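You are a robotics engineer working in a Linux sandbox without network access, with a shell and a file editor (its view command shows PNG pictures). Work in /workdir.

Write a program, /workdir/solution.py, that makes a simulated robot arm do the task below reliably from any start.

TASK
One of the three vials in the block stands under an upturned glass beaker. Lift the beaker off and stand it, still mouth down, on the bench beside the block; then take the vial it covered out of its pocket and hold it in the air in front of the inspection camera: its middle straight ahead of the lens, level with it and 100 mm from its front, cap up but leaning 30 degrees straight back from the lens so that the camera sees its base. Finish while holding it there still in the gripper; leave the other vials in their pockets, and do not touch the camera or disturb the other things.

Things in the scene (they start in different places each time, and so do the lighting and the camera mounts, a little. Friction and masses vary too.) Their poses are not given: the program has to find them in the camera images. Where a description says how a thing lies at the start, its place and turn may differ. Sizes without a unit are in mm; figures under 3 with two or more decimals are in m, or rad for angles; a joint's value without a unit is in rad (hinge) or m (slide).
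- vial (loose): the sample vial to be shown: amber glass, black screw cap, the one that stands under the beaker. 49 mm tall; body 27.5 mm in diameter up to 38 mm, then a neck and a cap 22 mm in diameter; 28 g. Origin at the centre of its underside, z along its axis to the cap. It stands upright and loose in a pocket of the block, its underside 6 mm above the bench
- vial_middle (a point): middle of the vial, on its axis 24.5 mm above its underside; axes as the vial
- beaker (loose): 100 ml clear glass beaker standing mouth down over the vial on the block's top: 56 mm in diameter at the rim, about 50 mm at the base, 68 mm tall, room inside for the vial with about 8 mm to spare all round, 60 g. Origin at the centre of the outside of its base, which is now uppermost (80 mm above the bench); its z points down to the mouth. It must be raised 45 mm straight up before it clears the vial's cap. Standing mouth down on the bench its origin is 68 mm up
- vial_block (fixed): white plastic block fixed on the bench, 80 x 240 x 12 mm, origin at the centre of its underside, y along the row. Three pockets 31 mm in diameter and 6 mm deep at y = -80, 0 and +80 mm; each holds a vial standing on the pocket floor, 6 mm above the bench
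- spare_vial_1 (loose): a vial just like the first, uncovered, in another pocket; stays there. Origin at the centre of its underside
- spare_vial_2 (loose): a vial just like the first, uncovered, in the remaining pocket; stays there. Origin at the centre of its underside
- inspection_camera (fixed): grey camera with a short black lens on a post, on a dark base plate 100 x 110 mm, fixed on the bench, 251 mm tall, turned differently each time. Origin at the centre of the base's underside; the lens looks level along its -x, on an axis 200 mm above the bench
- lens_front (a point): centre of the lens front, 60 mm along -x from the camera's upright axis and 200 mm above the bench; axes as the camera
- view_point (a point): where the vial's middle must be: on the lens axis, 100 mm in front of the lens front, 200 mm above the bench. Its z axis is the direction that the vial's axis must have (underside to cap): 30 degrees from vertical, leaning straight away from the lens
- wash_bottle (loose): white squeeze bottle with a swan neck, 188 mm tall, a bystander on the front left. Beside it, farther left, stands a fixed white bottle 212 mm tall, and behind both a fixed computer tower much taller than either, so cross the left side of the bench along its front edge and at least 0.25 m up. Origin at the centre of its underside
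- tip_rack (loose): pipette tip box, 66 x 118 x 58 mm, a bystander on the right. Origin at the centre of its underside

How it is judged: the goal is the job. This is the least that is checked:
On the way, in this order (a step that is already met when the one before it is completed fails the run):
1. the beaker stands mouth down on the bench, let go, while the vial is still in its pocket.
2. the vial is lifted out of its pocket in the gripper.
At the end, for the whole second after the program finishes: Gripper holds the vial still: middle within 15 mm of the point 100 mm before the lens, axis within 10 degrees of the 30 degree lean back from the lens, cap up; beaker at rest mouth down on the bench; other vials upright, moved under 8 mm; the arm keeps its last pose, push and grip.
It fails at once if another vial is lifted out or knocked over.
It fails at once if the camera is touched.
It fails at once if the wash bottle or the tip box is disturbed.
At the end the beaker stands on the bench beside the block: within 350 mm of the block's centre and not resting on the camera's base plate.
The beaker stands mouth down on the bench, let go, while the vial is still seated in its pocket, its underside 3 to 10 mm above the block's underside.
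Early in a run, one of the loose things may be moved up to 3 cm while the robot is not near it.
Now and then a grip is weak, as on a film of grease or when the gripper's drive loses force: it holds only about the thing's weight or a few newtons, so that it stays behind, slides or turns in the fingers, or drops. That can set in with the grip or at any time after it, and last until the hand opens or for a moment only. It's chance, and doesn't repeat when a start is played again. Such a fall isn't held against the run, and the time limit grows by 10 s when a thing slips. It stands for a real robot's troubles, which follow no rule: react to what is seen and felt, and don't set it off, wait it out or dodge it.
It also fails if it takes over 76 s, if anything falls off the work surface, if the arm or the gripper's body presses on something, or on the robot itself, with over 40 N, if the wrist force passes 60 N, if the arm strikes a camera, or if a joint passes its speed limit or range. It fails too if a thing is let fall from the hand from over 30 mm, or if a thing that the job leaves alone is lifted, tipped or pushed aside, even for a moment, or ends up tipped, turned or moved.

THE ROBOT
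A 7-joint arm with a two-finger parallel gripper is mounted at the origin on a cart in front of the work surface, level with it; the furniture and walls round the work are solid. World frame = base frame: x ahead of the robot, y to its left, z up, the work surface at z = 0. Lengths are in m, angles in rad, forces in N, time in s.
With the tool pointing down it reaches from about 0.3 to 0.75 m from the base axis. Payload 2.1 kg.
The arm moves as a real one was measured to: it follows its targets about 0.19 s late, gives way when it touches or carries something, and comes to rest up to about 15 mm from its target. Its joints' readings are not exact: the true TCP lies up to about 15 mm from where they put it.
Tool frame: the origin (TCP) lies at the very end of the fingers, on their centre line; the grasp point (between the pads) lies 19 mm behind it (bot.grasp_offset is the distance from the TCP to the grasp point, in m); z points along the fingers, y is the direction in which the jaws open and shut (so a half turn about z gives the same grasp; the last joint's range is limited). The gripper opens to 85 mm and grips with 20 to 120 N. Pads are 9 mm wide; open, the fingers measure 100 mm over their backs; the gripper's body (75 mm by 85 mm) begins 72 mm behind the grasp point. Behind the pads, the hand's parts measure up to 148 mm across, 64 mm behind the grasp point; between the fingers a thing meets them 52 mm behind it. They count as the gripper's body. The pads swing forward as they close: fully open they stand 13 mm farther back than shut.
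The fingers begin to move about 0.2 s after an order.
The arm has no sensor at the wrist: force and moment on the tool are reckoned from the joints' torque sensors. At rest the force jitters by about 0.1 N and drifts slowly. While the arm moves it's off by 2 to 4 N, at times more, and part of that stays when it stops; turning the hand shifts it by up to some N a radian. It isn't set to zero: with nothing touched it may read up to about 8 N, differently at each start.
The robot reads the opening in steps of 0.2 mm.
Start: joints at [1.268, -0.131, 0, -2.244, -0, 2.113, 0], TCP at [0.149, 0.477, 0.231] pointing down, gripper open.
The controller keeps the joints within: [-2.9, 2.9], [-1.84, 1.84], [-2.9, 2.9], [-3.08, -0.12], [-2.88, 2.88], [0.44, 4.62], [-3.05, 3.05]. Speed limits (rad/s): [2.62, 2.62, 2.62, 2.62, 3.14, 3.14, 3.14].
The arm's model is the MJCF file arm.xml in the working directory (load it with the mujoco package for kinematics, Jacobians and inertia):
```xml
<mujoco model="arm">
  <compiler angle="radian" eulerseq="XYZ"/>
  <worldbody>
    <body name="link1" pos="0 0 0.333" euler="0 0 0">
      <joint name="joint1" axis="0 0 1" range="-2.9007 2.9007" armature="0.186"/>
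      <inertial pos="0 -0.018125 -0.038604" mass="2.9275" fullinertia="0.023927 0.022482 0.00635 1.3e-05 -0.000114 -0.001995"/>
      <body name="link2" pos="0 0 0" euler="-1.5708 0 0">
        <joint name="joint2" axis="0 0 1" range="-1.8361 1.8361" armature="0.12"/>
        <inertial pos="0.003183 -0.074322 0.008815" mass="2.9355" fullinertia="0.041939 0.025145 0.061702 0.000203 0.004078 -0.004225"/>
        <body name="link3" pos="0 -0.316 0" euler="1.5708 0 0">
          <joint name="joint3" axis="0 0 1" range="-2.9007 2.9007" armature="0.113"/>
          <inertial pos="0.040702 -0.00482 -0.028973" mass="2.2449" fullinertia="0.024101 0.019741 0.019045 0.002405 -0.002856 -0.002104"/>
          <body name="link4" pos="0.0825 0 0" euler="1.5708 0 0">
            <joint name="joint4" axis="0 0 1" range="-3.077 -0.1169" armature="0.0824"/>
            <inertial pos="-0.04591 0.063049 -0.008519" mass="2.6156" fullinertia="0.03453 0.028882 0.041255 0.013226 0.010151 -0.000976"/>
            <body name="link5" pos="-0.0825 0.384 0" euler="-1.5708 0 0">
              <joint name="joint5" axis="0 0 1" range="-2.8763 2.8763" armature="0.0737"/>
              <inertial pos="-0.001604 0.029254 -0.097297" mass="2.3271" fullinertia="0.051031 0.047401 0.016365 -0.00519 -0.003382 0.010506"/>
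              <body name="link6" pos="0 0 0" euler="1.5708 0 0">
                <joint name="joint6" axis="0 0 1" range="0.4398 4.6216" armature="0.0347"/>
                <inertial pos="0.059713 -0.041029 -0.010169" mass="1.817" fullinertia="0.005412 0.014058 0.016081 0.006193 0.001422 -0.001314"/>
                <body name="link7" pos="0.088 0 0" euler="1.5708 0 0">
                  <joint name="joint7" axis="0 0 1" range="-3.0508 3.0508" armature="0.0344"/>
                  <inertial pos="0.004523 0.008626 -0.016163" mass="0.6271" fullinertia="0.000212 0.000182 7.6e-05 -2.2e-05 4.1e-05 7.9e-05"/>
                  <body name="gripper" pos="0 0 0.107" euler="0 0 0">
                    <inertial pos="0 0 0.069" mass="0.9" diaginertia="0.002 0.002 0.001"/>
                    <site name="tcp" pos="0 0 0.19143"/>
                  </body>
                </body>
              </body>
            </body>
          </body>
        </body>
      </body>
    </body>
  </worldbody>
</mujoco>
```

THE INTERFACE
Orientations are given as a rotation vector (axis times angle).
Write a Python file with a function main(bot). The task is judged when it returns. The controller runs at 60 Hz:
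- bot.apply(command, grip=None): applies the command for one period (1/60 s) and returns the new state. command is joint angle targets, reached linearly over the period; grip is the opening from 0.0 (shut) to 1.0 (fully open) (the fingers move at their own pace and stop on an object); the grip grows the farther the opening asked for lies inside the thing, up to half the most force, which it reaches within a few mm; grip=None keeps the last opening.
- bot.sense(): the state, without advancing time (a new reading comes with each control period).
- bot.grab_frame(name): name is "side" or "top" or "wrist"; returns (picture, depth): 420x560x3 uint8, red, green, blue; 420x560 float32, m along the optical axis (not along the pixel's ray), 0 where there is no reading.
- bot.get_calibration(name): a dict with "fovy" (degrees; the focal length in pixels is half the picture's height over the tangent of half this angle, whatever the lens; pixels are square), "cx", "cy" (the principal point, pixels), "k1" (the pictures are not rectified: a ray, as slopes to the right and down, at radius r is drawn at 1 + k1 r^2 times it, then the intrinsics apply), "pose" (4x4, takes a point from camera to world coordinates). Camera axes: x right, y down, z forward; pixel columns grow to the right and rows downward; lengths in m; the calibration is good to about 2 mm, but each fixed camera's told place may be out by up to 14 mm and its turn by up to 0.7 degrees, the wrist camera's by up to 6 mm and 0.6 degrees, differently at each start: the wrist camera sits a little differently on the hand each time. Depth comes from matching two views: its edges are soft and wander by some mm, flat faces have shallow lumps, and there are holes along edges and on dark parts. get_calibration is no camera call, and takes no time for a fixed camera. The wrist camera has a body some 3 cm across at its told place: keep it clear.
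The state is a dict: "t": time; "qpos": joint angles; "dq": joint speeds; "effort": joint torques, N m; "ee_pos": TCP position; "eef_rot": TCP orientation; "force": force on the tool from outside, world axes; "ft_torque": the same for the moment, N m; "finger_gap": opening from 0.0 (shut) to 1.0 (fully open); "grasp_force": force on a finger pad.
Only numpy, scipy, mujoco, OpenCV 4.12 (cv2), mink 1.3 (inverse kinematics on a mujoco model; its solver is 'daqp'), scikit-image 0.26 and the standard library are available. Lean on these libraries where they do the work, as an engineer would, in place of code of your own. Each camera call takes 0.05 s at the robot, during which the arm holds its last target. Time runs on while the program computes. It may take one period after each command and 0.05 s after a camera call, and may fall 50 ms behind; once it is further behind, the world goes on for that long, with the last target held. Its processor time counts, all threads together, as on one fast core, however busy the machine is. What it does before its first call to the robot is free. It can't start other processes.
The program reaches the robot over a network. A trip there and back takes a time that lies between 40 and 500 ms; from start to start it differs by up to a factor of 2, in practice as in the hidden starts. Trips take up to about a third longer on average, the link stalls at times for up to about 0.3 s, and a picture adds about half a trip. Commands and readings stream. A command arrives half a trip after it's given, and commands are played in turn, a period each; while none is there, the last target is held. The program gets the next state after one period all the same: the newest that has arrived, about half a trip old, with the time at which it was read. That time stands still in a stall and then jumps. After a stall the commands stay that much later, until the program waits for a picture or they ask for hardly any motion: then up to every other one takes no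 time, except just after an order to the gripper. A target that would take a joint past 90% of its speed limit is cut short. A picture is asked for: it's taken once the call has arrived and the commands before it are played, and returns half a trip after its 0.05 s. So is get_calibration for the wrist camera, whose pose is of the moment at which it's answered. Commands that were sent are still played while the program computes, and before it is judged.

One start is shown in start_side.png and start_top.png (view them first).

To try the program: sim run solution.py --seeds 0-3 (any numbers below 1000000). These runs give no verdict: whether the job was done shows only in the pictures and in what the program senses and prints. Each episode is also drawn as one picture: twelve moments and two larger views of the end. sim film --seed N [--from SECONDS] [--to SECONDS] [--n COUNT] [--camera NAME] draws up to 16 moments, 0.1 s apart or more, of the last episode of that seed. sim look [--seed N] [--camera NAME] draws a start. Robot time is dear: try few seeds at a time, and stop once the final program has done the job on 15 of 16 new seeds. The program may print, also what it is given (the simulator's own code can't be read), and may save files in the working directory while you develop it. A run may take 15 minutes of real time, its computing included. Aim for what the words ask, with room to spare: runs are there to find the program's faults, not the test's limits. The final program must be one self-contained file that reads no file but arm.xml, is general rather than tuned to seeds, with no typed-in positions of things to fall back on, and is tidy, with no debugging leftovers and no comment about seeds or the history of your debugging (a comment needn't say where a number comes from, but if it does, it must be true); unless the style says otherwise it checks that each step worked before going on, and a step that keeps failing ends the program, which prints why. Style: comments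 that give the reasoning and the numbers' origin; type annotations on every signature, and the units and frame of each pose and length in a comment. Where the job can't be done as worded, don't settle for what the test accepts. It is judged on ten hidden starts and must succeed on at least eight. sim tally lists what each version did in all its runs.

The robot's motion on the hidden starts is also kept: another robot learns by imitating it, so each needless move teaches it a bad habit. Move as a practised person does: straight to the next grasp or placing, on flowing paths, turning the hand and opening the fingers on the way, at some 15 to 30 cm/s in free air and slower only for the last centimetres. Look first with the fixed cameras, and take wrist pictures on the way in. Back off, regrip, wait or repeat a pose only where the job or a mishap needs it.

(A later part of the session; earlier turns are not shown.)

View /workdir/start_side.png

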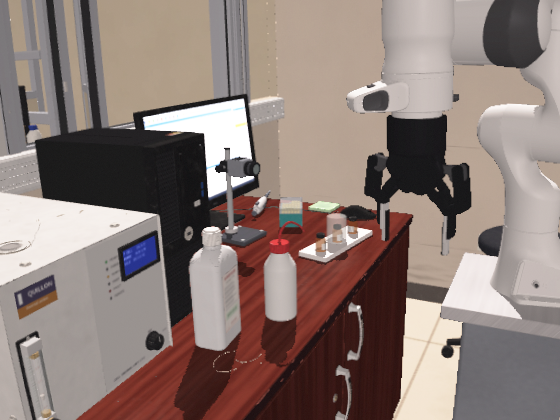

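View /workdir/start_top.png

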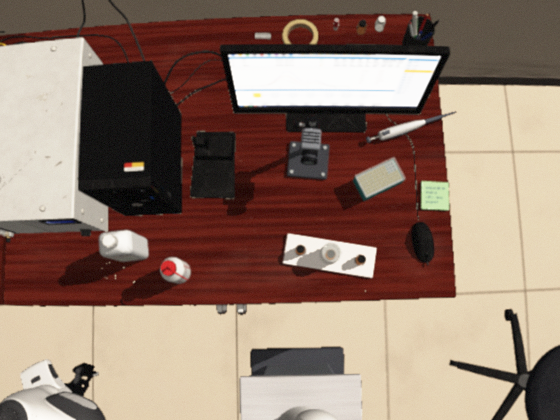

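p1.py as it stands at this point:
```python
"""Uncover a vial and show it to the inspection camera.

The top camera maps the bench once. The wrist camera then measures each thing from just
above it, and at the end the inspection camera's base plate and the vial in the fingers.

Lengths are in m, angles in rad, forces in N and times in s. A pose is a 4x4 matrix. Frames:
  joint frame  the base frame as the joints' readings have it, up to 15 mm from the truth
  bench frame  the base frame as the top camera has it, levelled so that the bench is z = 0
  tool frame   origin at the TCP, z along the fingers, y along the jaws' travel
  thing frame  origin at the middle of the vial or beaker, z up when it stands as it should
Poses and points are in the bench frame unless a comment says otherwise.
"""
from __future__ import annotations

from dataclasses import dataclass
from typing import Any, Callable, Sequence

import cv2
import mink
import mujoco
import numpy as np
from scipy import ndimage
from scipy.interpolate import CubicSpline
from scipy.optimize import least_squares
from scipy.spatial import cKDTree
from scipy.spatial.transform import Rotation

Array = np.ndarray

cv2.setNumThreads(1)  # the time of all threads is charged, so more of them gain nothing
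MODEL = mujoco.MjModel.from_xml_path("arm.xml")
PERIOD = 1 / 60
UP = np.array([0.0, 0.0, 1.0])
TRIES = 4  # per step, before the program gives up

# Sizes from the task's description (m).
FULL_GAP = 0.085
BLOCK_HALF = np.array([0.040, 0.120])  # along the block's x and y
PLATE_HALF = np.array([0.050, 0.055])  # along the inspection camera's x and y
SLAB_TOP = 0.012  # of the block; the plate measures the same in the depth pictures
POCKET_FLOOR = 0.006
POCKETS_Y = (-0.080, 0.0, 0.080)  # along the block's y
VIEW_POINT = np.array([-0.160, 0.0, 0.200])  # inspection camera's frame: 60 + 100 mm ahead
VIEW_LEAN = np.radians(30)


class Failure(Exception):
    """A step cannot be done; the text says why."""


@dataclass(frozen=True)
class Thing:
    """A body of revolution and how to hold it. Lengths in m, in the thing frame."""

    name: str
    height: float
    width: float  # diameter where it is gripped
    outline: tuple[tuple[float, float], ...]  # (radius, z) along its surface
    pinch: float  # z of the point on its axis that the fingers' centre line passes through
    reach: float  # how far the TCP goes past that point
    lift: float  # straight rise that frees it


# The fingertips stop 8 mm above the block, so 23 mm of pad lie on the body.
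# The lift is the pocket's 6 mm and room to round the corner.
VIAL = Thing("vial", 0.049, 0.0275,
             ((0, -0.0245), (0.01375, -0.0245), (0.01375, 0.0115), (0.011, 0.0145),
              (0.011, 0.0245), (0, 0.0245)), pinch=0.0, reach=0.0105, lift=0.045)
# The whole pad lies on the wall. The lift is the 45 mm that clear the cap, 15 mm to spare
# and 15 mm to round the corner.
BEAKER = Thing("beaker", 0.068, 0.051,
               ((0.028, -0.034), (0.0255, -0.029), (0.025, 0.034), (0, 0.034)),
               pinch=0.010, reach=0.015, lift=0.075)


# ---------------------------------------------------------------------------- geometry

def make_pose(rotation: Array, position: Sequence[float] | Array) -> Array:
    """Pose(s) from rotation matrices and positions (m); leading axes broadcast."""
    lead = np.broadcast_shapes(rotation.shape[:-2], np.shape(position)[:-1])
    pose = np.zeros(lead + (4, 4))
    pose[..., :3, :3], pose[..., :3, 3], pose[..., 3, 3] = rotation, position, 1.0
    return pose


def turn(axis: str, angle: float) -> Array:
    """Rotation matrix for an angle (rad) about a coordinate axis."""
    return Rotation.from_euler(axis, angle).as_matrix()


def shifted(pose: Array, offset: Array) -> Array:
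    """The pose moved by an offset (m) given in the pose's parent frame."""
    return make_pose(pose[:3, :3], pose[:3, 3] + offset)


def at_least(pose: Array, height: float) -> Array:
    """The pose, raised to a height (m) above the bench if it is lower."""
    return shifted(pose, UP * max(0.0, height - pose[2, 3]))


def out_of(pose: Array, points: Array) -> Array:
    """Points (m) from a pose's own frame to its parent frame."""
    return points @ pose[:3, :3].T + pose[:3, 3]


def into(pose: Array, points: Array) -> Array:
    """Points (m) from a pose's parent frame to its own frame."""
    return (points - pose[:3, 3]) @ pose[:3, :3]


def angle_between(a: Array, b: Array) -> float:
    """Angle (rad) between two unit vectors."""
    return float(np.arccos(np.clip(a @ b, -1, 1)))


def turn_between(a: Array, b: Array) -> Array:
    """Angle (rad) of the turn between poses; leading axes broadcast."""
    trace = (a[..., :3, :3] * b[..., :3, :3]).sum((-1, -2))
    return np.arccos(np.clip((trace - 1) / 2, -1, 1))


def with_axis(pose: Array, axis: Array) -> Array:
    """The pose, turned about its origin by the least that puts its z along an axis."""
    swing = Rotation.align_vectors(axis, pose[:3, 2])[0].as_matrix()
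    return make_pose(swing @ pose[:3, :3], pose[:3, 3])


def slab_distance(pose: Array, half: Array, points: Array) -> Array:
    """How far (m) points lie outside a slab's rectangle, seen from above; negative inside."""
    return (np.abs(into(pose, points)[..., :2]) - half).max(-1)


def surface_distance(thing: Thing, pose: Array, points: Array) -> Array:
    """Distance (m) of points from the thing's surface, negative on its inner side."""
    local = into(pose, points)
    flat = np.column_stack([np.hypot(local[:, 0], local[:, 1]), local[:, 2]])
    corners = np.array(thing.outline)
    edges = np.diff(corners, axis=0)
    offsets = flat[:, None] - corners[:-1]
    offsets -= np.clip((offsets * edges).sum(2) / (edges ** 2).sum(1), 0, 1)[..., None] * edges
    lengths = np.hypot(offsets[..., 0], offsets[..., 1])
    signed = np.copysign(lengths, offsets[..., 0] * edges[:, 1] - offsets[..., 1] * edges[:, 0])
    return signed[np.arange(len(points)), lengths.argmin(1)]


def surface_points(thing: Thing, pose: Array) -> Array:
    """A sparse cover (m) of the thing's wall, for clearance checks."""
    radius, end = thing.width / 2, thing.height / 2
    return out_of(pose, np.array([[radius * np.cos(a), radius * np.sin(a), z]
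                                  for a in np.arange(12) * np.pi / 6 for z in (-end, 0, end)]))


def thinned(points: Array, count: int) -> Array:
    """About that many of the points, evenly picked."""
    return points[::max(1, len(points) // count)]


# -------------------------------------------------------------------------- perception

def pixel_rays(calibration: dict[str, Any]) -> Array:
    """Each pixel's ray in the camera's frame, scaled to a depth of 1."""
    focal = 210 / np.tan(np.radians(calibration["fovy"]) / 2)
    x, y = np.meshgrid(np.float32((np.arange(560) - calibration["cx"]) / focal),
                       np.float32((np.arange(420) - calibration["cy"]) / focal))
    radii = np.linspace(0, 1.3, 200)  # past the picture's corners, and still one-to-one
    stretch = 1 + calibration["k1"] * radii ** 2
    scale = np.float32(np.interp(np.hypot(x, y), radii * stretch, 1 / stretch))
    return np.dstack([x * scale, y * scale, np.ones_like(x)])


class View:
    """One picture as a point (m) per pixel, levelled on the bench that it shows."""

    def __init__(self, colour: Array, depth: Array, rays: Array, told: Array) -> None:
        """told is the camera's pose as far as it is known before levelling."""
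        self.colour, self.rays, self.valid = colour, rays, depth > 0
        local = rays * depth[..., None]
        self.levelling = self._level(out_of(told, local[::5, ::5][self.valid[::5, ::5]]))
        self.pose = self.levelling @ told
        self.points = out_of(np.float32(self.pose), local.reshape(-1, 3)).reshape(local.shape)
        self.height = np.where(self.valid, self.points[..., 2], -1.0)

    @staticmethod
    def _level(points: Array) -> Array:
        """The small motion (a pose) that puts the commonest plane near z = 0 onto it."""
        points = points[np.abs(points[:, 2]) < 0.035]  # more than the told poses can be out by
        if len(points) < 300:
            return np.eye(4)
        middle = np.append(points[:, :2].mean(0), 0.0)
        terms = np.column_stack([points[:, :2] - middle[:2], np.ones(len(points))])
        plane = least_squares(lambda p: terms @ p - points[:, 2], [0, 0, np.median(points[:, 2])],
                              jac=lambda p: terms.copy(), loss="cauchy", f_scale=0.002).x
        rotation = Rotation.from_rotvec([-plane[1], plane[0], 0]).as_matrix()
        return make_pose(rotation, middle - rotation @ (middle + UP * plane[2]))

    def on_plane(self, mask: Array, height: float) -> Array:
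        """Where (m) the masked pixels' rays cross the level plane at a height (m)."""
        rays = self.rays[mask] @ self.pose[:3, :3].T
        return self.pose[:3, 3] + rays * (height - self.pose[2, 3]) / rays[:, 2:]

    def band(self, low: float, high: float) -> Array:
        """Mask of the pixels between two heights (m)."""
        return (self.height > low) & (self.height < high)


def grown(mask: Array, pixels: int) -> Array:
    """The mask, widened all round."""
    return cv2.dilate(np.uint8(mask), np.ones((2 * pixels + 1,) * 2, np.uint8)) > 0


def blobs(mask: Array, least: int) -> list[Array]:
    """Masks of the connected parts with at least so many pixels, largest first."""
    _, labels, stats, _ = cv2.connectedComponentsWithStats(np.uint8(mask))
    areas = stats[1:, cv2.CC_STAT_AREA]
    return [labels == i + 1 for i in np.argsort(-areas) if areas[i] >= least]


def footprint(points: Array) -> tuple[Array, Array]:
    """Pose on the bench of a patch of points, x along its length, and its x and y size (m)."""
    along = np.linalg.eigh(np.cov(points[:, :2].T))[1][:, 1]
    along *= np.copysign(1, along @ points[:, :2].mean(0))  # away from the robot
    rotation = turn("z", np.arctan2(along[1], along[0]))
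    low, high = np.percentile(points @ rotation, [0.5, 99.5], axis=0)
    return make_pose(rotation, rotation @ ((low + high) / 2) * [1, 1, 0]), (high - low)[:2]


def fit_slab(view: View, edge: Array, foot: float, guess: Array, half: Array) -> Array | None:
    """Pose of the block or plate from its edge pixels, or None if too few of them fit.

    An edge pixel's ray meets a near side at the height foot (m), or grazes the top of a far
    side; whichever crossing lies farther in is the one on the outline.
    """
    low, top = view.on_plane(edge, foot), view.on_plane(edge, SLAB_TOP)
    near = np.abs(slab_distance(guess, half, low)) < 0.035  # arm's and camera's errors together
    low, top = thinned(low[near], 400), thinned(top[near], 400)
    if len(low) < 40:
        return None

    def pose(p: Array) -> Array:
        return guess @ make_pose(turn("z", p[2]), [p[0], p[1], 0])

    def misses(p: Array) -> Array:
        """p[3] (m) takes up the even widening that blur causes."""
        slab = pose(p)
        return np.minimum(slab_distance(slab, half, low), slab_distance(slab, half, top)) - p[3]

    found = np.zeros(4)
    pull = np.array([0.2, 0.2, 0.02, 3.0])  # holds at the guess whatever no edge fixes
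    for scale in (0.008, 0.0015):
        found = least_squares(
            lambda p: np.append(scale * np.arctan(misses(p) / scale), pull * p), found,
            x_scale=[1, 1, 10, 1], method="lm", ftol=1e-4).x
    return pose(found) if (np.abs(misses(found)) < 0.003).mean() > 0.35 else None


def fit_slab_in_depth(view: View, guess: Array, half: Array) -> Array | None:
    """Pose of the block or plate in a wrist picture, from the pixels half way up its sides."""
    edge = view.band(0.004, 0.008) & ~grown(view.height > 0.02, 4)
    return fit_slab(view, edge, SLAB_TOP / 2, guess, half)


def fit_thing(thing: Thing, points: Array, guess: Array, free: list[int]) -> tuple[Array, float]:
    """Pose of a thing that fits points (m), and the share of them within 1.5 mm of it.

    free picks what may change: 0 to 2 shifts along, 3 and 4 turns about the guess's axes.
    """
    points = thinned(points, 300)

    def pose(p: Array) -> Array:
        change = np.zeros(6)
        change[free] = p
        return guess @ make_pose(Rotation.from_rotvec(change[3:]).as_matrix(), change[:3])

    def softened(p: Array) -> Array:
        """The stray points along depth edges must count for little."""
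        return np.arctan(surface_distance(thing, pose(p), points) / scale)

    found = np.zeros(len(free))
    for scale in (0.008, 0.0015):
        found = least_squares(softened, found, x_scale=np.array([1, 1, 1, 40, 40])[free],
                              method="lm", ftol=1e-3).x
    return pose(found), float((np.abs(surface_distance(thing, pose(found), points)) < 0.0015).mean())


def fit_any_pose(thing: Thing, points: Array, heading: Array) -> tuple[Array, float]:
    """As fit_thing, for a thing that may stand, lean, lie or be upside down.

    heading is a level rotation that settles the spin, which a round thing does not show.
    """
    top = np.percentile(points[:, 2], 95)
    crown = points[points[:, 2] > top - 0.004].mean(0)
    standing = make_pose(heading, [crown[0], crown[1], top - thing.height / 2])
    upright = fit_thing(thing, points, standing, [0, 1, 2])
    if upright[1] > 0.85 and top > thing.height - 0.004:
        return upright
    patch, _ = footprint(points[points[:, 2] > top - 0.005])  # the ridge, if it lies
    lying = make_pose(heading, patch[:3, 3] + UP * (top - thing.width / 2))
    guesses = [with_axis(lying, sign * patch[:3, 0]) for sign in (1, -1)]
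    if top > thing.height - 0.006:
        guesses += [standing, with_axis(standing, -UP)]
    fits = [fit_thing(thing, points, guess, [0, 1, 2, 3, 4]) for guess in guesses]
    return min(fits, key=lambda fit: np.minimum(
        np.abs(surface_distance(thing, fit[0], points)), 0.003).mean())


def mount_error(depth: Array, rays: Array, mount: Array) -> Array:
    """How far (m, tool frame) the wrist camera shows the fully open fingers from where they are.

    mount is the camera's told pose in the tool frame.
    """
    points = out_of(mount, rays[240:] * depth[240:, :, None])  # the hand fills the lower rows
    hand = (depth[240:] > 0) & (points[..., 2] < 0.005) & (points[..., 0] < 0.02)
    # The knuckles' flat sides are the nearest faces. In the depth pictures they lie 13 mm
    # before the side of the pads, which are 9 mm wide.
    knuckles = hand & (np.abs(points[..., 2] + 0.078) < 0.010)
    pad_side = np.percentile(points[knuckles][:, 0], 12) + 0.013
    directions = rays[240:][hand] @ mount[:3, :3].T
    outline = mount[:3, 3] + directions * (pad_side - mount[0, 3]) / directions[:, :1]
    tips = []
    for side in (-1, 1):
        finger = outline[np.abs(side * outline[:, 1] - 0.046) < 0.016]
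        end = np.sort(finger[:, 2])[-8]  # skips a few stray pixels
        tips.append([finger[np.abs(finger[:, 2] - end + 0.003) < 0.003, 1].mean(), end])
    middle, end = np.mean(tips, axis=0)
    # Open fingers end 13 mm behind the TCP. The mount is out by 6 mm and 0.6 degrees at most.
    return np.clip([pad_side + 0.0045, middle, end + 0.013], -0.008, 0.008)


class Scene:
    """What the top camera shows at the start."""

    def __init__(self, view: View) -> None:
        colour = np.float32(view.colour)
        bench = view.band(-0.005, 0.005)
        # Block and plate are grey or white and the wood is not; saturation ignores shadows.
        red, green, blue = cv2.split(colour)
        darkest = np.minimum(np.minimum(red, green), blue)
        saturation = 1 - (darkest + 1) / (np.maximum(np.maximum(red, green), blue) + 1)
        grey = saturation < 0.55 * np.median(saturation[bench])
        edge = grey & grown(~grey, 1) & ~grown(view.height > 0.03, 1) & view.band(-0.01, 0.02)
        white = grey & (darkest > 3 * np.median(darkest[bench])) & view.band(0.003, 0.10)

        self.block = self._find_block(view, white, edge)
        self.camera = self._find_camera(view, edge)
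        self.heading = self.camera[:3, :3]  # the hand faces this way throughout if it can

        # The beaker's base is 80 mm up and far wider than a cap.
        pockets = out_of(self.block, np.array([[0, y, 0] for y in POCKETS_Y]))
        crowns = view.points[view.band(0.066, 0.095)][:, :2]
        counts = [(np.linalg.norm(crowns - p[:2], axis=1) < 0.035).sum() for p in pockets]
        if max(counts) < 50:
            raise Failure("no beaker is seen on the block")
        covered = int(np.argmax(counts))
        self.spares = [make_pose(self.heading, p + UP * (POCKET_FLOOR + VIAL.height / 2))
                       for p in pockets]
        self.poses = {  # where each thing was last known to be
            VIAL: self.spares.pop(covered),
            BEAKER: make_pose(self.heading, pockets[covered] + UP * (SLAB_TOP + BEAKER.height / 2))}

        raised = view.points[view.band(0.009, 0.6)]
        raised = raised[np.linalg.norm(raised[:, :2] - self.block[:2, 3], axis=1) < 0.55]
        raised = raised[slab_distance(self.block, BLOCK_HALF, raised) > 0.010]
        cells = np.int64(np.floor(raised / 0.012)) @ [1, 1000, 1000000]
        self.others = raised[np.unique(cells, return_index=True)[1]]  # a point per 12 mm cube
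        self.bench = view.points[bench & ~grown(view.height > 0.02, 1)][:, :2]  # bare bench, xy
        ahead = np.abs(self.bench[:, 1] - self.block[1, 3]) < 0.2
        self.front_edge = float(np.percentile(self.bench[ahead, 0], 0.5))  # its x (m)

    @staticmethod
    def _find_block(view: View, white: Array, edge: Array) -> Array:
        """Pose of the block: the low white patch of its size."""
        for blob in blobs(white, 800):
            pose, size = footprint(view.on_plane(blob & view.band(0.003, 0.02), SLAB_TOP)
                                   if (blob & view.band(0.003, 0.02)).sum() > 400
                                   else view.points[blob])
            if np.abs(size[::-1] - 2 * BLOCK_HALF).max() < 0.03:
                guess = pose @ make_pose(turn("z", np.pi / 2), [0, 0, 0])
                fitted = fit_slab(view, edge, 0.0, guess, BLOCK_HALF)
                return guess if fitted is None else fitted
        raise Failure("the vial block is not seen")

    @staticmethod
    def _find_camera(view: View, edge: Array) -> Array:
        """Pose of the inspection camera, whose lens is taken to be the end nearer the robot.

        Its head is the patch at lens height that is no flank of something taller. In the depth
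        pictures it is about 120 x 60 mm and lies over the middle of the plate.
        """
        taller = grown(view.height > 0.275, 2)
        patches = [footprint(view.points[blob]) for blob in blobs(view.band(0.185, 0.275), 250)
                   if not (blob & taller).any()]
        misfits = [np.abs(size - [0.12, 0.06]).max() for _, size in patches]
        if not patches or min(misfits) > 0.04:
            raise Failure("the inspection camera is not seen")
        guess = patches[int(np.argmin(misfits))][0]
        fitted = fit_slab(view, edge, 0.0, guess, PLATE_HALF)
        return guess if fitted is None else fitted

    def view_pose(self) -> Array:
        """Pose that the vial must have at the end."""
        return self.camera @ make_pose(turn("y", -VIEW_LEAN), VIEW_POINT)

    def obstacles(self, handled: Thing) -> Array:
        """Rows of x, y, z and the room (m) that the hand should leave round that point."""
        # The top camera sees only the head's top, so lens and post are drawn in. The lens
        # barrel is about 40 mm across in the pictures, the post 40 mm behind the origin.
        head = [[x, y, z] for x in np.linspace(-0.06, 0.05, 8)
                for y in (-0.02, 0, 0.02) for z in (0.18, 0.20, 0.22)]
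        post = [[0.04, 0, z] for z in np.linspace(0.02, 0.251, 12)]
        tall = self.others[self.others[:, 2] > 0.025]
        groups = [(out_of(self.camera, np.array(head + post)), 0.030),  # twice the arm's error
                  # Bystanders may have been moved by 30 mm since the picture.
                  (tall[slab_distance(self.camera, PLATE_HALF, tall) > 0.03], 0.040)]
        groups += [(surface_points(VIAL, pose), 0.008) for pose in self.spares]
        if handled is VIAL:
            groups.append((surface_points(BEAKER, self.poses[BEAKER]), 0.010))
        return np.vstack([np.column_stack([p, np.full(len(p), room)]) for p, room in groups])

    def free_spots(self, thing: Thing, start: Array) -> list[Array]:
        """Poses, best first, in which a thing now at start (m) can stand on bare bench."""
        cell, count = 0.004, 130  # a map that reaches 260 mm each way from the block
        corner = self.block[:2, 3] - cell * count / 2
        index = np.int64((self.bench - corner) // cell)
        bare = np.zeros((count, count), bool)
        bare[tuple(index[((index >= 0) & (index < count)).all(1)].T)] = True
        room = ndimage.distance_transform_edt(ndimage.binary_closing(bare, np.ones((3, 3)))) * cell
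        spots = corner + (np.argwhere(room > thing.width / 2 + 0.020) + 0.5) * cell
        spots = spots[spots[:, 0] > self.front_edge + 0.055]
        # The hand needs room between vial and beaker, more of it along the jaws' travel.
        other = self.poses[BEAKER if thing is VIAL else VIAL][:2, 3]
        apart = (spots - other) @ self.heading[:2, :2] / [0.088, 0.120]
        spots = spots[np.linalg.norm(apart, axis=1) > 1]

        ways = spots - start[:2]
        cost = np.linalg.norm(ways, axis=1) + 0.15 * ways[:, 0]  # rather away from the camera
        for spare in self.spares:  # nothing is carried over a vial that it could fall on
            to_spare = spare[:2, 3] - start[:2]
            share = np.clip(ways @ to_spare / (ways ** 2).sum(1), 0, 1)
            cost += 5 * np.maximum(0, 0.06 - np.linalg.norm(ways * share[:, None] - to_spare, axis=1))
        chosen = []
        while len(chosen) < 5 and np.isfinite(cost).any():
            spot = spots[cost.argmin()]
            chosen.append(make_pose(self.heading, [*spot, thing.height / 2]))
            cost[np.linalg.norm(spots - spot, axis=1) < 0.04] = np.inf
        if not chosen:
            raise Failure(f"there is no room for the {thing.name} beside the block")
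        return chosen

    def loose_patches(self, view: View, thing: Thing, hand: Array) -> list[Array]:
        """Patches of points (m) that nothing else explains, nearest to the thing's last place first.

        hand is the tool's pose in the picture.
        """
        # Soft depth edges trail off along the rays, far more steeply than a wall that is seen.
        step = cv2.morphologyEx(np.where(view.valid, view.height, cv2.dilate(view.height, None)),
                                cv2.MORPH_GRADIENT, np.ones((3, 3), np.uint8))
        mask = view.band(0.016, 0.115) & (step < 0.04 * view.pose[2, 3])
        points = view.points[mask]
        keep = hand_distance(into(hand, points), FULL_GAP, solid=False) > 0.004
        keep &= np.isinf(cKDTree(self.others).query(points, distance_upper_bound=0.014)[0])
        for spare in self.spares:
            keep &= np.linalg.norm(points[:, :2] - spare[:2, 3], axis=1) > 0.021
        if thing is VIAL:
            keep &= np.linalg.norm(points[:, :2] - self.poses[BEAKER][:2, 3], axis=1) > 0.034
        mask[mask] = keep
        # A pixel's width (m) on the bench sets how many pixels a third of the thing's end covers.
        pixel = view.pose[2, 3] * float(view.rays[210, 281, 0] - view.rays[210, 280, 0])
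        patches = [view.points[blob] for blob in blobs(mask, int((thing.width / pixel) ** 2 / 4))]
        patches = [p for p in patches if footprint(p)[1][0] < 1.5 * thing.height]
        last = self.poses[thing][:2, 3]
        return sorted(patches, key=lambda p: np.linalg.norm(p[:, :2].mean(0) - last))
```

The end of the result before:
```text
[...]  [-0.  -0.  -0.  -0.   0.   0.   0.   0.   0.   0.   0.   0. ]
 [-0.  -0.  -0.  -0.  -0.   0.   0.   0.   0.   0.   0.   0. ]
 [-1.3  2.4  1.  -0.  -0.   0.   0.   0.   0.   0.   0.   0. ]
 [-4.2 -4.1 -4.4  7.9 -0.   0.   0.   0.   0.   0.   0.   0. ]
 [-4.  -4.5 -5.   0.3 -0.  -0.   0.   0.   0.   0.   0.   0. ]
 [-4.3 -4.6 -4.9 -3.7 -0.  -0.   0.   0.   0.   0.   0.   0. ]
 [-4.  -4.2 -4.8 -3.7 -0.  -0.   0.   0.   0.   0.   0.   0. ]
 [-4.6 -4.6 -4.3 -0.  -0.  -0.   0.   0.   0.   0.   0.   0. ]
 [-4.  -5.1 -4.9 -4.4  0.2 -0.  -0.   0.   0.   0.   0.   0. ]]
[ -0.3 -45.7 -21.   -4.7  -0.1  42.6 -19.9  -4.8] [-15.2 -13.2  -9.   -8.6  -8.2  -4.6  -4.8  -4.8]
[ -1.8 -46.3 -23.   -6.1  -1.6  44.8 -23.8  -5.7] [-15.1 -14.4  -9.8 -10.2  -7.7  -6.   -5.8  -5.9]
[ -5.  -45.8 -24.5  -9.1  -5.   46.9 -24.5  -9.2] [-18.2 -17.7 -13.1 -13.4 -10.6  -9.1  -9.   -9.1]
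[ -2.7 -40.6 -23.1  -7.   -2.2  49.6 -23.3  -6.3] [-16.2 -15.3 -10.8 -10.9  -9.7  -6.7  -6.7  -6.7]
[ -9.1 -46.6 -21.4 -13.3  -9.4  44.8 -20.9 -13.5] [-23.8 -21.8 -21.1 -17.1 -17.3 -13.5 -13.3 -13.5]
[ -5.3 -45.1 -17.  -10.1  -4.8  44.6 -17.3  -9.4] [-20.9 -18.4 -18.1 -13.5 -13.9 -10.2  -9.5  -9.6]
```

```bash
cd /workdir; cat > p3.py <<'E'
# -------------------------------------------------------------------------------- job

class Job:
    """The steps of the task, each checked and repeated only if it did not work."""

    def __init__(self, bot: Any) -> None:
        self.bot, self.arm = bot, Arm(bot)
        top, wrist = bot.get_calibration("top"), bot.get_calibration("wrist")
        self.top_pose, self.top_rays, self.wrist_rays = top["pose"], pixel_rays(top), pixel_rays(wrist)
        self.mount = np.linalg.inv(self.arm.pose) @ wrist["pose"]  # wrist camera, tool frame
        self.mount_checked = False
        asked = bot.sense()["t"]
        picture = bot.grab_frame("top")
        self.arm.trip = float(np.clip((bot.sense()["t"] - asked - 0.05) / 1.5, 0.05, 0.6))
        self.scene = Scene(View(*picture, self.top_rays, self.top_pose))
        self.planner = Planner(self.arm, self.scene)
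        self.grip = np.eye(4)  # the tool's pose in the held thing's frame
        self.held_gap = 0.0  # the opening (m) on the held thing

    def look(self) -> View:
        """Take a wrist picture and correct the arm's frame by the bench and the block in it."""
        arm = self.arm
        for _ in range(5):  # the picture waits for the commands, but not for the joints
            arm.step()
        for _ in range(3):
            colour, depth = self.bot.grab_frame("wrist")
            arm.state = self.bot.sense()
            if arm.is_still():
                break
        if not self.mount_checked:  # the fingers are still fully open in the first picture
            self.mount = shifted(self.mount, -mount_error(depth, self.wrist_rays, self.mount))
            self.mount_checked = True
        view = View(colour, depth, self.wrist_rays, arm.pose @ self.mount)
        arm.frame = view.levelling @ arm.frame
        block = fit_slab_in_depth(view, self.scene.block, BLOCK_HALF)
        if block is not None:
            offset = self.scene.block[:3, 3] - block[:3, 3]
            arm.frame, view.pose = shifted(arm.frame, offset), shifted(view.pose, offset)
            view.points += np.float32(offset)
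        return view

    def locate(self, thing: Thing, view: View) -> bool:
        """Update a loose thing's pose from a wrist picture; False if it is not seen there."""
        for patch in self.scene.loose_patches(view, thing, self.arm.pose)[:3]:
            if footprint(patch)[1][0] < 0.7 * thing.width:  # a vial is not taken for the beaker
                continue
            pose, share = fit_any_pose(thing, patch, self.scene.heading)
            if share > 0.6:
                self.scene.poses[thing] = pose
                return True
        return False

    def search(self, thing: Thing) -> None:
        """Find a thing that fell out of the wrist camera's sight, with the top camera."""
        arm, scene = self.arm, self.scene
        # Just off the bench's front edge, the arm hides little of it.
        aside = make_pose(scene.heading @ HAND_DOWN, [scene.front_edge - 0.03, arm.pose[1, 3], 0.25])
        arm.move([Leg(at_least(arm.pose, 0.12), blend=0.03, gap=open_gap(thing)), Leg(aside)])
        view = View(*self.bot.grab_frame("top"), self.top_rays, self.top_pose)
        arm.state = self.bot.sense()
        patches = scene.loose_patches(view, thing, arm.pose)
        if not patches:
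            raise Failure(f"the {thing.name} is nowhere to be seen")
        scene.poses[thing] = make_pose(scene.heading, [*patches[0][:, :2].mean(0), thing.height / 2])

    def goals(self, thing: Thing) -> list[Array]:
        """Poses that the thing may be brought to."""
        if thing is VIAL:
            return [self.scene.view_pose()]
        return self.scene.free_spots(thing, self.scene.poses[thing][:3, 3])

    def hover_pose(self, thing: Thing) -> Array:
        """Tool pose from which to measure the thing and go straight down to it."""
        pose = self.scene.poses[thing]
        return hover_over(thing, pose, pose @ self.planner.grip(thing, self.goals(thing)))

    def enter(self) -> None:
        """Go from the start to above the beaker, passing the bottles high and outside the bench."""
        hover = self.hover_pose(BEAKER)
        gate = make_pose(hover[:3, :3], [self.scene.front_edge + 0.01, hover[1, 3] + 0.06, 0.27])
        self.arm.move([Leg(gate, blend=0.15), Leg(hover)])

    def approach(self, thing: Thing) -> None:
        """Rise clear of the beaker and the vials, and go to above a thing."""
        hover = self.hover_pose(thing)
        start = self.arm.pose
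        self.arm.move([Leg(at_least(start, hover[2, 3] + 0.005), 0.25, blend=0.018),
                       Leg(hover, blend=0.0)])

    def take(self, thing: Thing) -> bool:
        """Go down to a located thing and close on it; False if the fingers did not get it."""
        arm, pose = self.arm, self.scene.poses[thing]
        grasp = pose @ self.planner.grip(thing, self.goals(thing))
        legs = [Leg(grasp, 0.16, gap=open_gap(thing))]
        if np.linalg.norm((grasp - arm.pose)[:2, 3]) > 0.04 or turn_between(grasp, arm.pose) > 0.3:
            legs.insert(0, Leg(hover_over(thing, pose, grasp), blend=0.005, gap=open_gap(thing)))
        else:  # the sideways correction is done early in the descent, above the thing
            legs.insert(0, Leg(at_least(grasp, arm.pose[2, 3]), blend=1.0, gap=open_gap(thing)))
        arm.move(legs)
        self.close(thing)
        # Closing centres the thing between the pads and lays it along them.
        held = np.linalg.inv(arm.pose) @ pose
        held[1, 3] = 0.0
        self.grip = np.linalg.inv(with_axis(held, held[:3, 2] * [1, 0, 1]))
        self.held_gap = arm.gap
        if abs(arm.gap - thing.width) < 0.005 and not self.is_slipping():
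            return True
        print(f"poor grip on the {thing.name}: {arm.gap * 1000:.1f} mm, {arm.state['grasp_force']:.1f} N")
        self.release(thing)
        return False

    def close(self, thing: Thing) -> None:
        """Close 10 mm inside the thing, which gives the full grip, and wait for it."""
        arm = self.arm
        arm.step(thing.width - 0.010)
        arm.wait(0.7 + arm.trip, lambda: arm.state["grasp_force"] > 40)

    def release(self, thing: Thing) -> None:
        """Open until the pads are clear of the thing."""
        arm = self.arm
        arm.step(open_gap(thing))
        if not arm.wait(2.0, lambda: arm.gap > thing.width + 0.006):
            raise Failure("the gripper does not open")

    def is_slipping(self) -> bool:
        """Whether the fingers have closed further or lost most of their force."""
        return self.arm.gap < self.held_gap - 0.003 or self.arm.state["grasp_force"] < 10

    def carry(self, thing: Thing, goals: Sequence[Array], lift: float) -> bool:
        """Bring the held thing to a goal after a rise (m); False if the grip fails on the way."""
        start = self.arm.pose
        end, room = self.planner.end_pose(thing, start, self.grip, goals, lift)
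        if end is None or room < Planner.LEAST_ROOM / 2:
            raise Failure(f"there is no clear way for the {thing.name}")
        return self.arm.move(carry_path(thing, start, end, lift), self.is_slipping)

    def beaker_is_aside(self) -> bool:
        """Whether the beaker was last seen mouth down on the bench, off the block."""
        pose = self.scene.poses[BEAKER]
        return bool(pose[2, 2] > 0.99 and abs(pose[2, 3] - BEAKER.height / 2) < 0.004
                    and slab_distance(self.scene.block, BLOCK_HALF, pose[:3, 3]) > 0.02)

    def uncover(self) -> View:
        """Stand the beaker beside the block; returns the picture that confirms it."""
        self.enter()
        for _ in range(TRIES + 1):
            view = self.look()
            if not self.locate(BEAKER, view):
                self.search(BEAKER)
                self.approach(BEAKER)
                continue
            if self.beaker_is_aside():
                return view
            if self.take(BEAKER) and self.carry(BEAKER, self.goals(BEAKER), BEAKER.lift):
                self.release(BEAKER)
                self.scene.poses[BEAKER] = self.arm.pose @ np.linalg.inv(self.grip)
                self.approach(VIAL)
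            else:
                print("the beaker slipped")
                self.arm.settle()
                self.release(BEAKER)
                self.approach(BEAKER)
        raise Failure("the beaker could not be stood beside the block")

    def vial_in_hand(self, view: View) -> Array | None:
        """The held vial's pose in the tool frame, from what shows between the pads."""
        points = into(self.arm.pose, view.points[view.height > 0.12])
        points = points[(np.abs(points - [0, 0, -0.005]) < [0.035, 0.010, 0.05]).all(1)]
        if len(points) < 150:
            return None
        expected = np.linalg.inv(self.grip)
        axis = expected[:3, 2]
        guess = make_pose(np.column_stack([np.cross([0, 1, 0], axis), [0, 1, 0], axis]), expected[:3, 3])
        pose, share = fit_thing(VIAL, points, guess, [0, 2, 4])  # the pads fix the rest
        return pose if share > 0.5 else None

    def align(self) -> bool:
        """Measure the vial against the inspection camera and correct it; False if it slips."""
        arm, scene = self.arm, self.scene
        for _ in range(TRIES):
            view = self.look()
            held = self.vial_in_hand(view)
            if held is None or self.is_slipping():
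                return False
            camera = fit_slab_in_depth(view, scene.camera, PLATE_HALF)
            if camera is not None:
                scene.camera = camera
            self.grip = np.linalg.inv(held)
            vial, goal = arm.pose @ held, scene.view_pose()
            miss, skew = np.linalg.norm((goal - vial)[:3, 3]), angle_between(vial[:3, 2], goal[:3, 2])
            print(f"vial {miss * 1000:.1f} mm and {np.degrees(skew):.1f} degrees from its place")
            if miss < 0.006 and skew < np.radians(4):  # 40 % of the tolerances
                return True
            end = make_pose(with_axis(vial, goal[:3, 2])[:3, :3], goal[:3, 3]) @ self.grip
            if not arm.move([Leg(end, 0.10)], self.is_slipping):
                return False
        raise Failure("the vial does not come to rest in front of the lens")

    def present(self, view: View) -> None:
        """Take the vial, seen in a fresh wrist picture, and hold it in front of the lens."""
        for _ in range(TRIES):
            if not self.locate(VIAL, view):
                self.search(VIAL)
            elif self.take(VIAL):
                if self.carry(VIAL, self.goals(VIAL), VIAL.lift) and self.align():
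                    return
                print("the vial slipped")
                self.arm.settle()
                self.release(VIAL)
            self.approach(VIAL)
            view = self.look()
        raise Failure("the vial could not be brought in front of the lens")


def main(bot: Any) -> None:
    """Do the job, or say why it had to stop."""
    try:
        job = Job(bot)
        job.present(job.uncover())
    except Failure as reason:
        print(f"Stopped: {reason}")
E
python - <<'E'
s=open('p1.py').read()+open('p2.py').read()+open('p3.py').read()
a=s.index("    # The knuckles' flat sides");b=s.index("    directions = rays[240:]")
s=s[:a]+'''    # Each finger's nearest face is a flat rib. In the depth pictures it lies 4.4 mm before
    # the side of the pad, which is 9 mm wide.
    ribs = hand & (np.abs(points[..., 2] + 0.045) < 0.012)
    pad_side = np.percentile(points[ribs][:, 0], 12) + 0.0044
'''+s[b:]
s=s.replace("from __future__ import annotations\n\n","")
open('solution.py','w').write(s)
E
cat > foot.py <<'E'

_main=main
class _Log:
    def __init__(s,b): s.b=b;s.L=[];s.F=[];s.M=[];s.C={};s.grasp_offset=b.grasp_offset
    def sense(s): return s.b.sense()
    def get_calibration(s,n): s.C[n]=s.b.get_calibration(n); return s.C[n]
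    def apply(s,c,g=None):
        st=s.b.apply(c,g); s.L.append((np.array(c),st,g)); return st
    def grab_frame(s,n):
        r=s.b.grab_frame(n); s.F.append((n,*r,s.C[n],s.b.sense(),len(s.L))); return r
def main(bot):
    import pickle,traceback
    np.set_printoptions(suppress=True,precision=1,linewidth=200)
    lg=_Log(bot); last=[None]
    mv=Arm.move
    def move(a,legs,*k,**kw):
        t=a.state['t'];i=len(lg.L);last[0]=np.linalg.inv(a.frame)@legs[-1].pose;r=mv(a,legs,*k,**kw);lg.M.append((i,len(lg.L),last[0]))
        if not r:print(f" {t:.1f}-{a.state['t']:.1f} move aborted",a.gap,a.state['grasp_force'],a.pose[:3,3]*1000)
        return r
    Arm.move=move
    def wrap(n):
        f=getattr(Job,n)
        def w(j,*k):
            r=f(j,*k);a=j.arm;p=np.linalg.inv(a.frame)@a.pose
            if n=='locate': print("     locate",k[0].name,r,j.scene.poses[k[0]][:3,3]*1000,j.scene.poses[k[0]][:3,2]*100)
            else: print(f" {a.state['t']:.1f} {n} err",(p-last[0])[:3,3]*1000,f"{np.degrees(turn_between(p,last[0])):.1f}deg gap {a.gap*1000:.1f} F {a.state['grasp_force']:.0f} pics {len(lg.F)}",*([r[:3,3]*1000,r[:3,2]*100,np.linalg.inv(j.grip)[:3,3]*1000,np.linalg.inv(j.grip)[:3,2]*100] if n=='vial_in_hand' and r is not None else []))
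            return r
        setattr(Job,n,w)
    for n in('look','close','release','locate','vial_in_hand'):wrap(n)
    try:_main(lg)
    except Exception: traceback.print_exc(); print(traceback.format_exc()[-900:]); raise
    finally:
        nm=f"d/r_{lg.C['top']['pose'][0,3]*1e5:.0f}.pkl";print(nm)
        pickle.dump((lg.L,lg.F,lg.M),open(nm,'wb'))
E
cat solution.py foot.py > dev.py; sim run dev.py --seeds 0-3
```

```text
seed 0: ran (18.88 s, 0.17 s of it while the program computed)
  peaks (forces smoothed over 0.04 s; joint_speed as a share of its limit): {'wrist_N': 18.78, 'joint_speed': 0.66}
  printed:
     8.4 look err [-0.4 -2.4  0.3] 0.2deg gap 85.1 F 0 pics 2
         locate beaker True [499.4 -74.5  46.4] [  0.   0. 100.]
     10.1 close err [ 2.  -0.8  1.4] 0.3deg gap 50.5 F 58 pics 2
     12.6 release err [ 2.5 -0.6  4.8] 0.3deg gap 57.0 F 0 pics 2
     14.1 look err [ 0.9 -1.1  0.5] 0.1deg gap 72.9 F 0 pics 3
         locate beaker True [409.5 -67.   34.3] [  0.   0. 100.]
         locate vial True [498.8 -74.   30.1] [  0.   0. 100.]
     15.8 close err [ 1.3 -0.1  1.1] 0.2deg gap 23.6 F 60 pics 3
     17.5 look err [ 0.6  0.3 -0.1] 0.2deg gap 23.6 F 60 pics 4
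     17.5 vial_in_hand err [ 0.6  0.3 -0.1] 0.2deg gap 23.6 F 60 pics 4 [-1.8 -0.  -9.3] [  3.4   0.  -99.9] [-1.2 -0.  -9.4] [   0.3    0.  -100. ]
    vial 2.1 mm and 1.6 degrees from its place
    d/r_36778.pkl
seed 1: ran (23.8 s, 0.17 s of it while the program computed)
  peaks (forces smoothed over 0.04 s; joint_speed as a share of its limit): {'wrist_N': 30.82, 'joint_speed': 0.64}
  printed:
     12.4 look err [-0.4  0.4  0.3] 0.2deg gap 84.9 F 0 pics 2
         locate beaker True [495.3  14.3  46.2] [  0.   0. 100.]
     14.0 close err [ 1.8 -0.6  1.4] 0.3deg gap 49.8 F 65 pics 2
     16.6 release err [ 2.5 -0.5  3. ] 0.2deg gap 57.0 F 0 pics 2
     18.2 look err [ 0.9 -1.4  0.5] 0.2deg gap 72.9 F 0 pics 3
         locate beaker True [406.7   8.5  34.3] [  0.   0. 100.]
         locate vial True [494.6  15.2  30. ] [  0.   0. 100.]
     19.9 close err [ 1.  -0.8  0.7] 0.1deg gap 24.3 F 44 pics 3
     21.6 look err [-0.2 -1.7 -0.5] 0.2deg gap 23.5 F 60 pics 4
     21.6 vial_in_hand err [-0.2 -1.7 -0.5] 0.2deg gap 23.5 F 60 pics 4 [-2.4  0.  -9.5] [   1.3    0.  -100. ] [-1.1  0.  -9.8] [   0.2    0.  -100. ]
    vial 6.5 mm and 0.8 degrees from its place
     22.4 look err [-1.  -1.6 -1.3] 0.3deg gap 23.5 F 60 pics 5
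     22.4 vial_in_hand err [-1.  -1.6 -1.3] 0.3deg gap 23.5 F 60 pics 5 [-2.4  0.  -9.4] [   1.4    0.  -100. ] [-2.4  0.  -9.5] [   1.3    0.  -100. ]
    vial 2.6 mm and 0.3 degrees from its place
    d/r_35766.pkl
seed 2: ran (1.67 s, 0.07 s of it while the program computed)
  peaks (forces smoothed over 0.04 s; joint_speed as a share of its limit): {'wrist_N': 0.03, 'joint_speed': 0.0}
  printed:
    Stopped: a path leaves the arm's reach
    d/r_35094.pkl
seed 3: ran (1.85 s, 0.13 s of it while the program computed)
  peaks (forces smoothed over 0.04 s; joint_speed as a share of its limit): {'wrist_N': 0.03, 'joint_speed': 0.0}
  printed:
    Stopped: a path leaves the arm's reach
    d/r_36526.pkl
seed 0 drawn, picture: /workdir/pics/film_13_0.png
seed 1 drawn, picture: /workdir/pics/film_13_1.png
4 run
```

View /workdir/pics/film_13_1.png

```bash
cd /workdir; cat > t3.py <<'E'
import pickle,sys,numpy as np
np.set_printoptions(suppress=True,precision=2,linewidth=200)
L,F,M=pickle.load(open(sys.argv[1],'rb'))
for c,s,g in L[::int(sys.argv[4])]:
  if float(sys.argv[2])<s['t']<float(sys.argv[3]):print(f"{s['t']:.2f}",s['qpos'] if len(sys.argv)>5 else '',(s['ee_pos']*1000).round(1),s['force'].round(1),round(s['finger_gap']*85,1),round(s['grasp_force'],1))
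E
python t3.py d/r_35766.pkl 0 12 40 q; python t3.py d/r_35766.pkl 13.3 21 7
```

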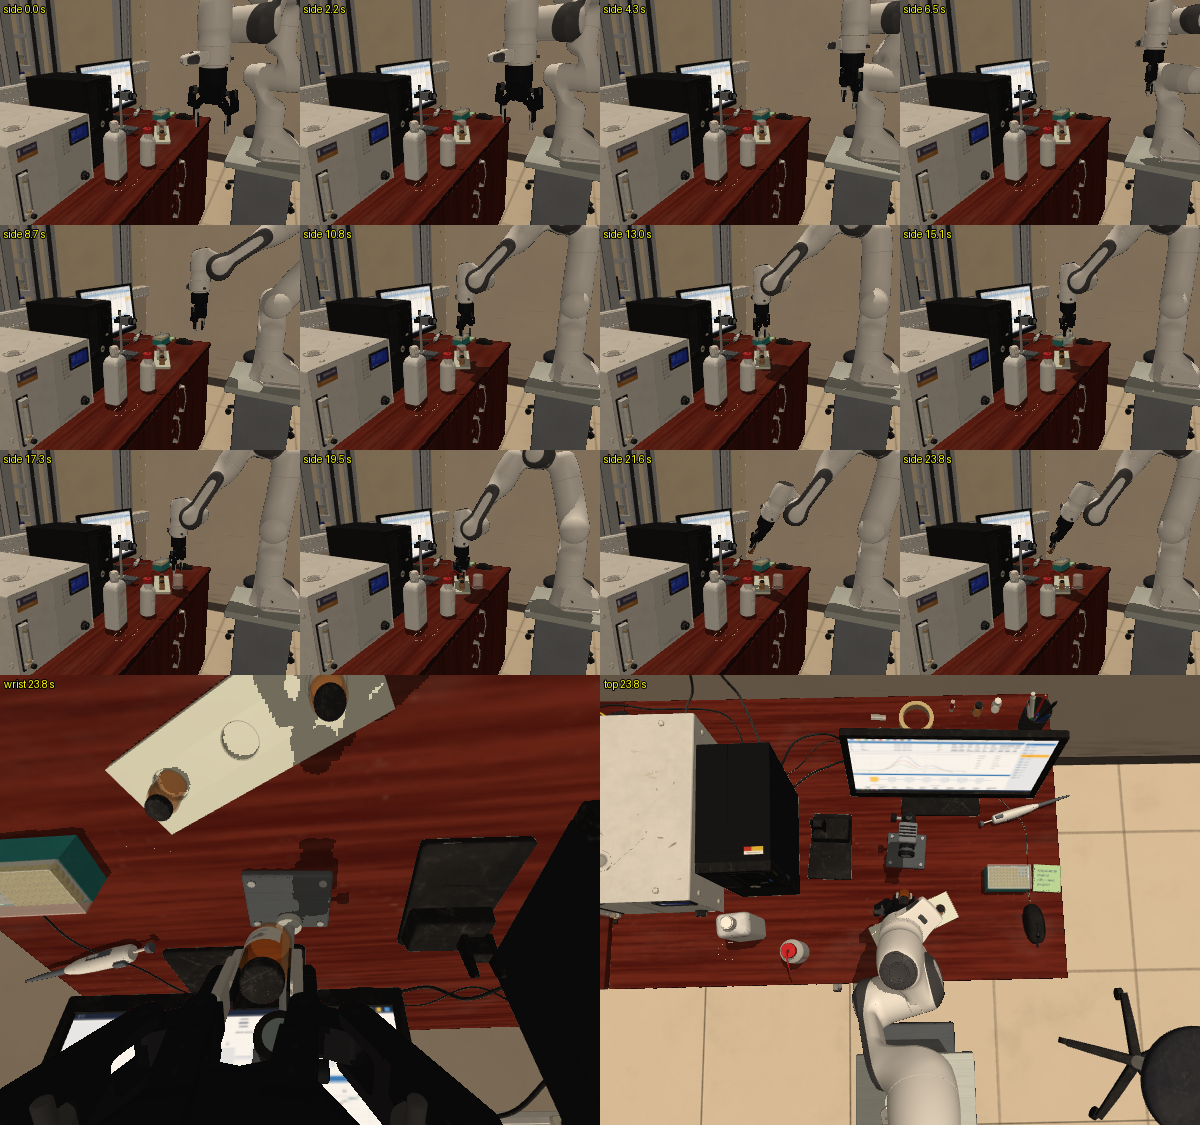

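```text
0.42 [ 1.27 -0.13  0.   -2.24 -0.    2.11 -0.  ] [149.1 477.3 231.1] [-0.2 -2.2 -0.6] 85.1 0.0
1.08 [ 1.27 -0.13 -0.   -2.24 -0.    2.11  0.  ] [149.  477.1 231.1] [-0.2 -2.2 -0.3] 85.1 0.0
1.75 [ 1.27 -0.17  0.   -2.28 -0.    2.11  0.04] [145.5 465.9 232.5] [ 0.4 -0.7  0.1] 85.1 0.0
2.42 [ 1.27 -0.27 -0.   -2.38 -0.    2.11  0.15] [135.4 433.5 235.7] [-0.2  0.8 -1. ] 85.1 0.0
3.08 [ 1.27 -0.47 -0.   -2.54  0.    2.07  0.34] [117.9 377.3 241.5] [-1.5 -0.1 -0.1] 85.1 0.0
3.73 [ 1.27 -0.75  0.   -2.72 -0.    1.98  0.57] [ 96.3 306.5 248.7] [-1.2  0.1 -2.2] 85.1 0.0
4.40 [ 1.27 -1.1  -0.   -2.87  0.    1.79  0.83] [ 72.4 229.2 255.9] [-4.  -0.4 -1.8] 85.1 0.0
5.08 [ 1.25 -1.44  0.   -2.96  0.    1.53  1.05] [ 52.4 159.  261.3] [-4.1 -0.9 -0.4] 85.1 0.0
5.73 [ 1.13 -1.67 -0.   -2.99  0.    1.37  1.1 ] [ 54.9 119.3 264.9] [-4.5 16.2  2.3] 84.9 0.0
6.42 [ 0.78 -1.73  0.01 -3.02  0.03  1.34  0.84] [ 83.3  91.8 257.7] [-2.8  9.5  1.5] 84.9 0.0
7.08 [ 1.1  -1.73 -0.4  -3.02 -0.4   1.35  1.14] [132.5  73.9 238.6] [-5.7 -1.6 -0.3] 84.9 0.0
7.75 [ 0.69 -1.37 -0.39 -3.02 -0.39  1.67  0.74] [195.2  52.7 214.1] [-5.6 -1.6  0.9] 84.9 0.0
8.41 [ 0.16 -0.89 -0.   -2.95  0.    2.07  0.24] [270.3  42.8 189.9] [-7.  -1.8  0.2] 84.9 0.0
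9.08 [ 0.1  -0.52 -0.   -2.8   0.    2.28  0.18] [346.5  33.8 164.3] [-5.8 -1.8 -0.2] 84.9 0.0
9.75 [ 0.06 -0.27 -0.   -2.64  0.    2.37  0.15] [410.9  25.3 142.9] [-6.9 -0.3  1.5] 84.9 0.0
10.41 [ 0.04 -0.1  -0.   -2.51  0.    2.41  0.13] [457.5  19.2 127.4] [-6.1 -1.9  0.3] 84.9 0.0
11.08 [ 0.03 -0.01 -0.   -2.42  0.    2.42  0.12] [484.5  15.7 118.3] [-5.2 -0.5 -0.2] 84.9 0.0
11.75 [ 0.03  0.02 -0.   -2.4   0.    2.42  0.12] [493.   14.9 115.4] [-5.3 -1.7 -0.6] 84.9 0.0
13.39  [514.4  -9.4  59.3] [-4.8 -1.2  1.3] 72.9 0.0
13.50  [514.8  -9.6  49.1] [-4.7 -0.4  1.6] 72.9 0.0
13.62  [514.9  -9.6  45.3] [-4.5 -0.8  1.1] 72.9 0.0
13.74  [514.8  -9.6  45.3] [-4.4 -0.7  1.7] 72.9 0.0
13.86  [514.9  -9.6  45.3] [-4.6 -0.5  0.8] 72.9 0.0
13.97  [514.8  -9.6  45.2] [-4.6 -0.6  0.9] 59.6 0.0
14.09  [515.7  -9.8  47.2] [-5.4  0.   0.1] 49.8 64.0
14.21  [515.4  -9.8  46.9] [-4.9 -0.5 -0.7] 49.8 64.0
14.31  [515.4  -9.8  46.9] [-4.9 -0.4 -0.6] 49.8 64.0
14.44  [515.2  -9.9  49.1] [-5.3 -0.4 -3.4] 49.8 64.1
14.55  [514.7  -9.9  60.3] [-5.2 -0.3 -4.2] 49.8 64.1
14.68  [514.4  -9.8  83.3] [-4.9 -0.4 -2.6] 49.8 64.0
14.79  [514.1  -9.7 104.9] [-4.7 -1.4 -1.6] 49.8 64.0
14.91  [510.4  -9.5 117.5] [-4.1  0.1 -1.1] 49.8 64.1
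15.03  [495.5  -9.7 119.8] [-2.4 -2.1 -1.1] 49.8 64.1
15.13  [472.6  -9.9 119.3] [-3.9 -2.5 -0. ] 49.8 64.0
15.25  [445.9 -10.1 119.2] [-4.3 -1.  -2.8] 49.8 64.0
15.37  [427.2 -10.4 118.6] [-4.8 -1.5 -0.3] 49.8 64.0
15.49  [421.2 -10.4 113.6] [-4.8 -1.8  0.7] 49.8 64.0
15.61  [421.8 -10.4 102.4] [-5.6 -1.8  0. ] 49.8 64.0
15.72  [422.6 -10.6  86. ] [-6.3 -1.1  0. ] 49.8 64.0
15.83  [422.7 -10.8  70.5] [-6.6 -0.9 -0.7] 49.8 64.0
15.96  [424.4 -11.1  55. ] [-6.8 -0.8 -0.2] 49.8 64.0
16.07  [425.4 -11.4  42.5] [-6.7 -2.1  0.5] 49.8 64.0
16.19  [425.7 -11.7  34.1] [-6.5 -2.   0.2] 49.8 64.0
16.31  [426.3 -11.8  33.3] [-7.9 -1.5  3.4] 49.8 64.4
16.43  [426.3 -11.8  33.3] [-7.9 -1.6  3.4] 49.8 64.4
16.54  [426.3 -11.8  33.3] [-8.  -1.5  3.4] 49.8 64.4
16.66  [426.2 -11.8  33.2] [-6.9 -1.4  1.4] 62.0 0.0
16.77  [426.2 -11.8  33.2] [-6.9 -1.5  1.2] 72.9 0.0
16.88  [426.2 -11.8  33.2] [-6.9 -1.5  1.3] 72.9 0.0
17.01  [426.6 -11.8  33.8] [-6.9 -1.6 -0.1] 72.9 0.0
17.12  [426.6 -12.   42.7] [-6.5 -0.7 -2.6] 72.9 0.0
17.23  [426.1 -12.   61.4] [-5.8 -0.1 -2.1] 72.9 0.0
17.35  [425.8 -11.8  83.5] [-5.  -1.3 -2.1] 72.9 0.0
17.47  [430.5 -11.9  95.5] [-7.1 -1.1  0. ] 72.9 0.0
17.59  [449.7 -11.5  96.6] [-7.3 -0.8 -0.2] 72.9 0.0
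17.71  [476.3 -10.8  95.6] [-7.  -0.2 -1.4] 72.9 0.0
17.81  [496.8 -10.2  95. ] [-5.8 -0.   0.8] 72.9 0.0
18.27  [511.4  -9.6  93.8] [-6.8 -0.9  0.4] 72.9 0.0
18.40  [511.4  -9.6  93.8] [-7.  -1.   0.2] 72.9 0.0
18.52  [511.4  -9.6  93.8] [-7.  -0.9  0.4] 72.9 0.0
18.62  [511.4  -9.5  93.8] [-6.9 -1.1  0.1] 67.1 0.0
18.75  [511.1  -8.9  92.9] [-6.1 -1.5  1.1] 49.8 0.0
18.87  [511.4  -8.9  86.1] [-5.6 -1.6  2.4] 49.5 0.0
18.98  [512.1  -8.9  71.5] [-4.7 -2.5  2.4] 49.5 0.0
19.10  [513.  -9.  53.] [-5.1 -2.1  0.7] 49.5 0.0
19.20  [513.4  -9.2  38.3] [-5.2 -1.8  1.1] 49.5 0.0
19.33  [513.5  -9.3  25.9] [-4.3 -1.6 -0. ] 49.5 0.0
19.44  [513.4  -9.3  23. ] [-3.9 -1.8  0. ] 49.5 0.0
19.57  [513.4  -9.3  23. ] [-3.8 -2.   0.7] 49.5 0.0
19.68  [513.4  -9.3  23. ] [-4.4 -2.   0.1] 49.5 0.0
19.80  [513.4  -9.3  23. ] [-4.2 -2.2  0.3] 33.7 0.0
19.91  [513.9  -9.1  23.7] [-4.4 -2.  -0.2] 23.5 59.4
20.03  [513.9  -9.1  23.7] [-4.6 -2.1 -0.9] 23.5 59.5
20.15  [513.9  -9.1  23.7] [-4.7 -2.2 -1.1] 23.5 59.5
20.27  [513.9  -9.1  27. ] [-4.7 -2.5 -4.5] 23.5 59.5
20.38  [513.6  -9.3  42.6] [-3.9 -0.9 -4.4] 23.5 59.5
20.50  [512.9  -9.3  68.6] [-5.  -2.1 -2.8] 23.5 59.5
20.61  [512.5  -9.   94. ] [-4.3 -2.8 -1.2] 23.5 59.5
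20.73  [515.2  -6.7 117.8] [-5.9 -2.6 -0.4] 23.5 59.5
20.83  [521.7  -2.8 132.8] [-6.1 -2.7 -2.3] 23.5 59.5
20.97  [534.3   4.6 153.2] [-6.3 -2.  -2.2] 23.5 59.5
```

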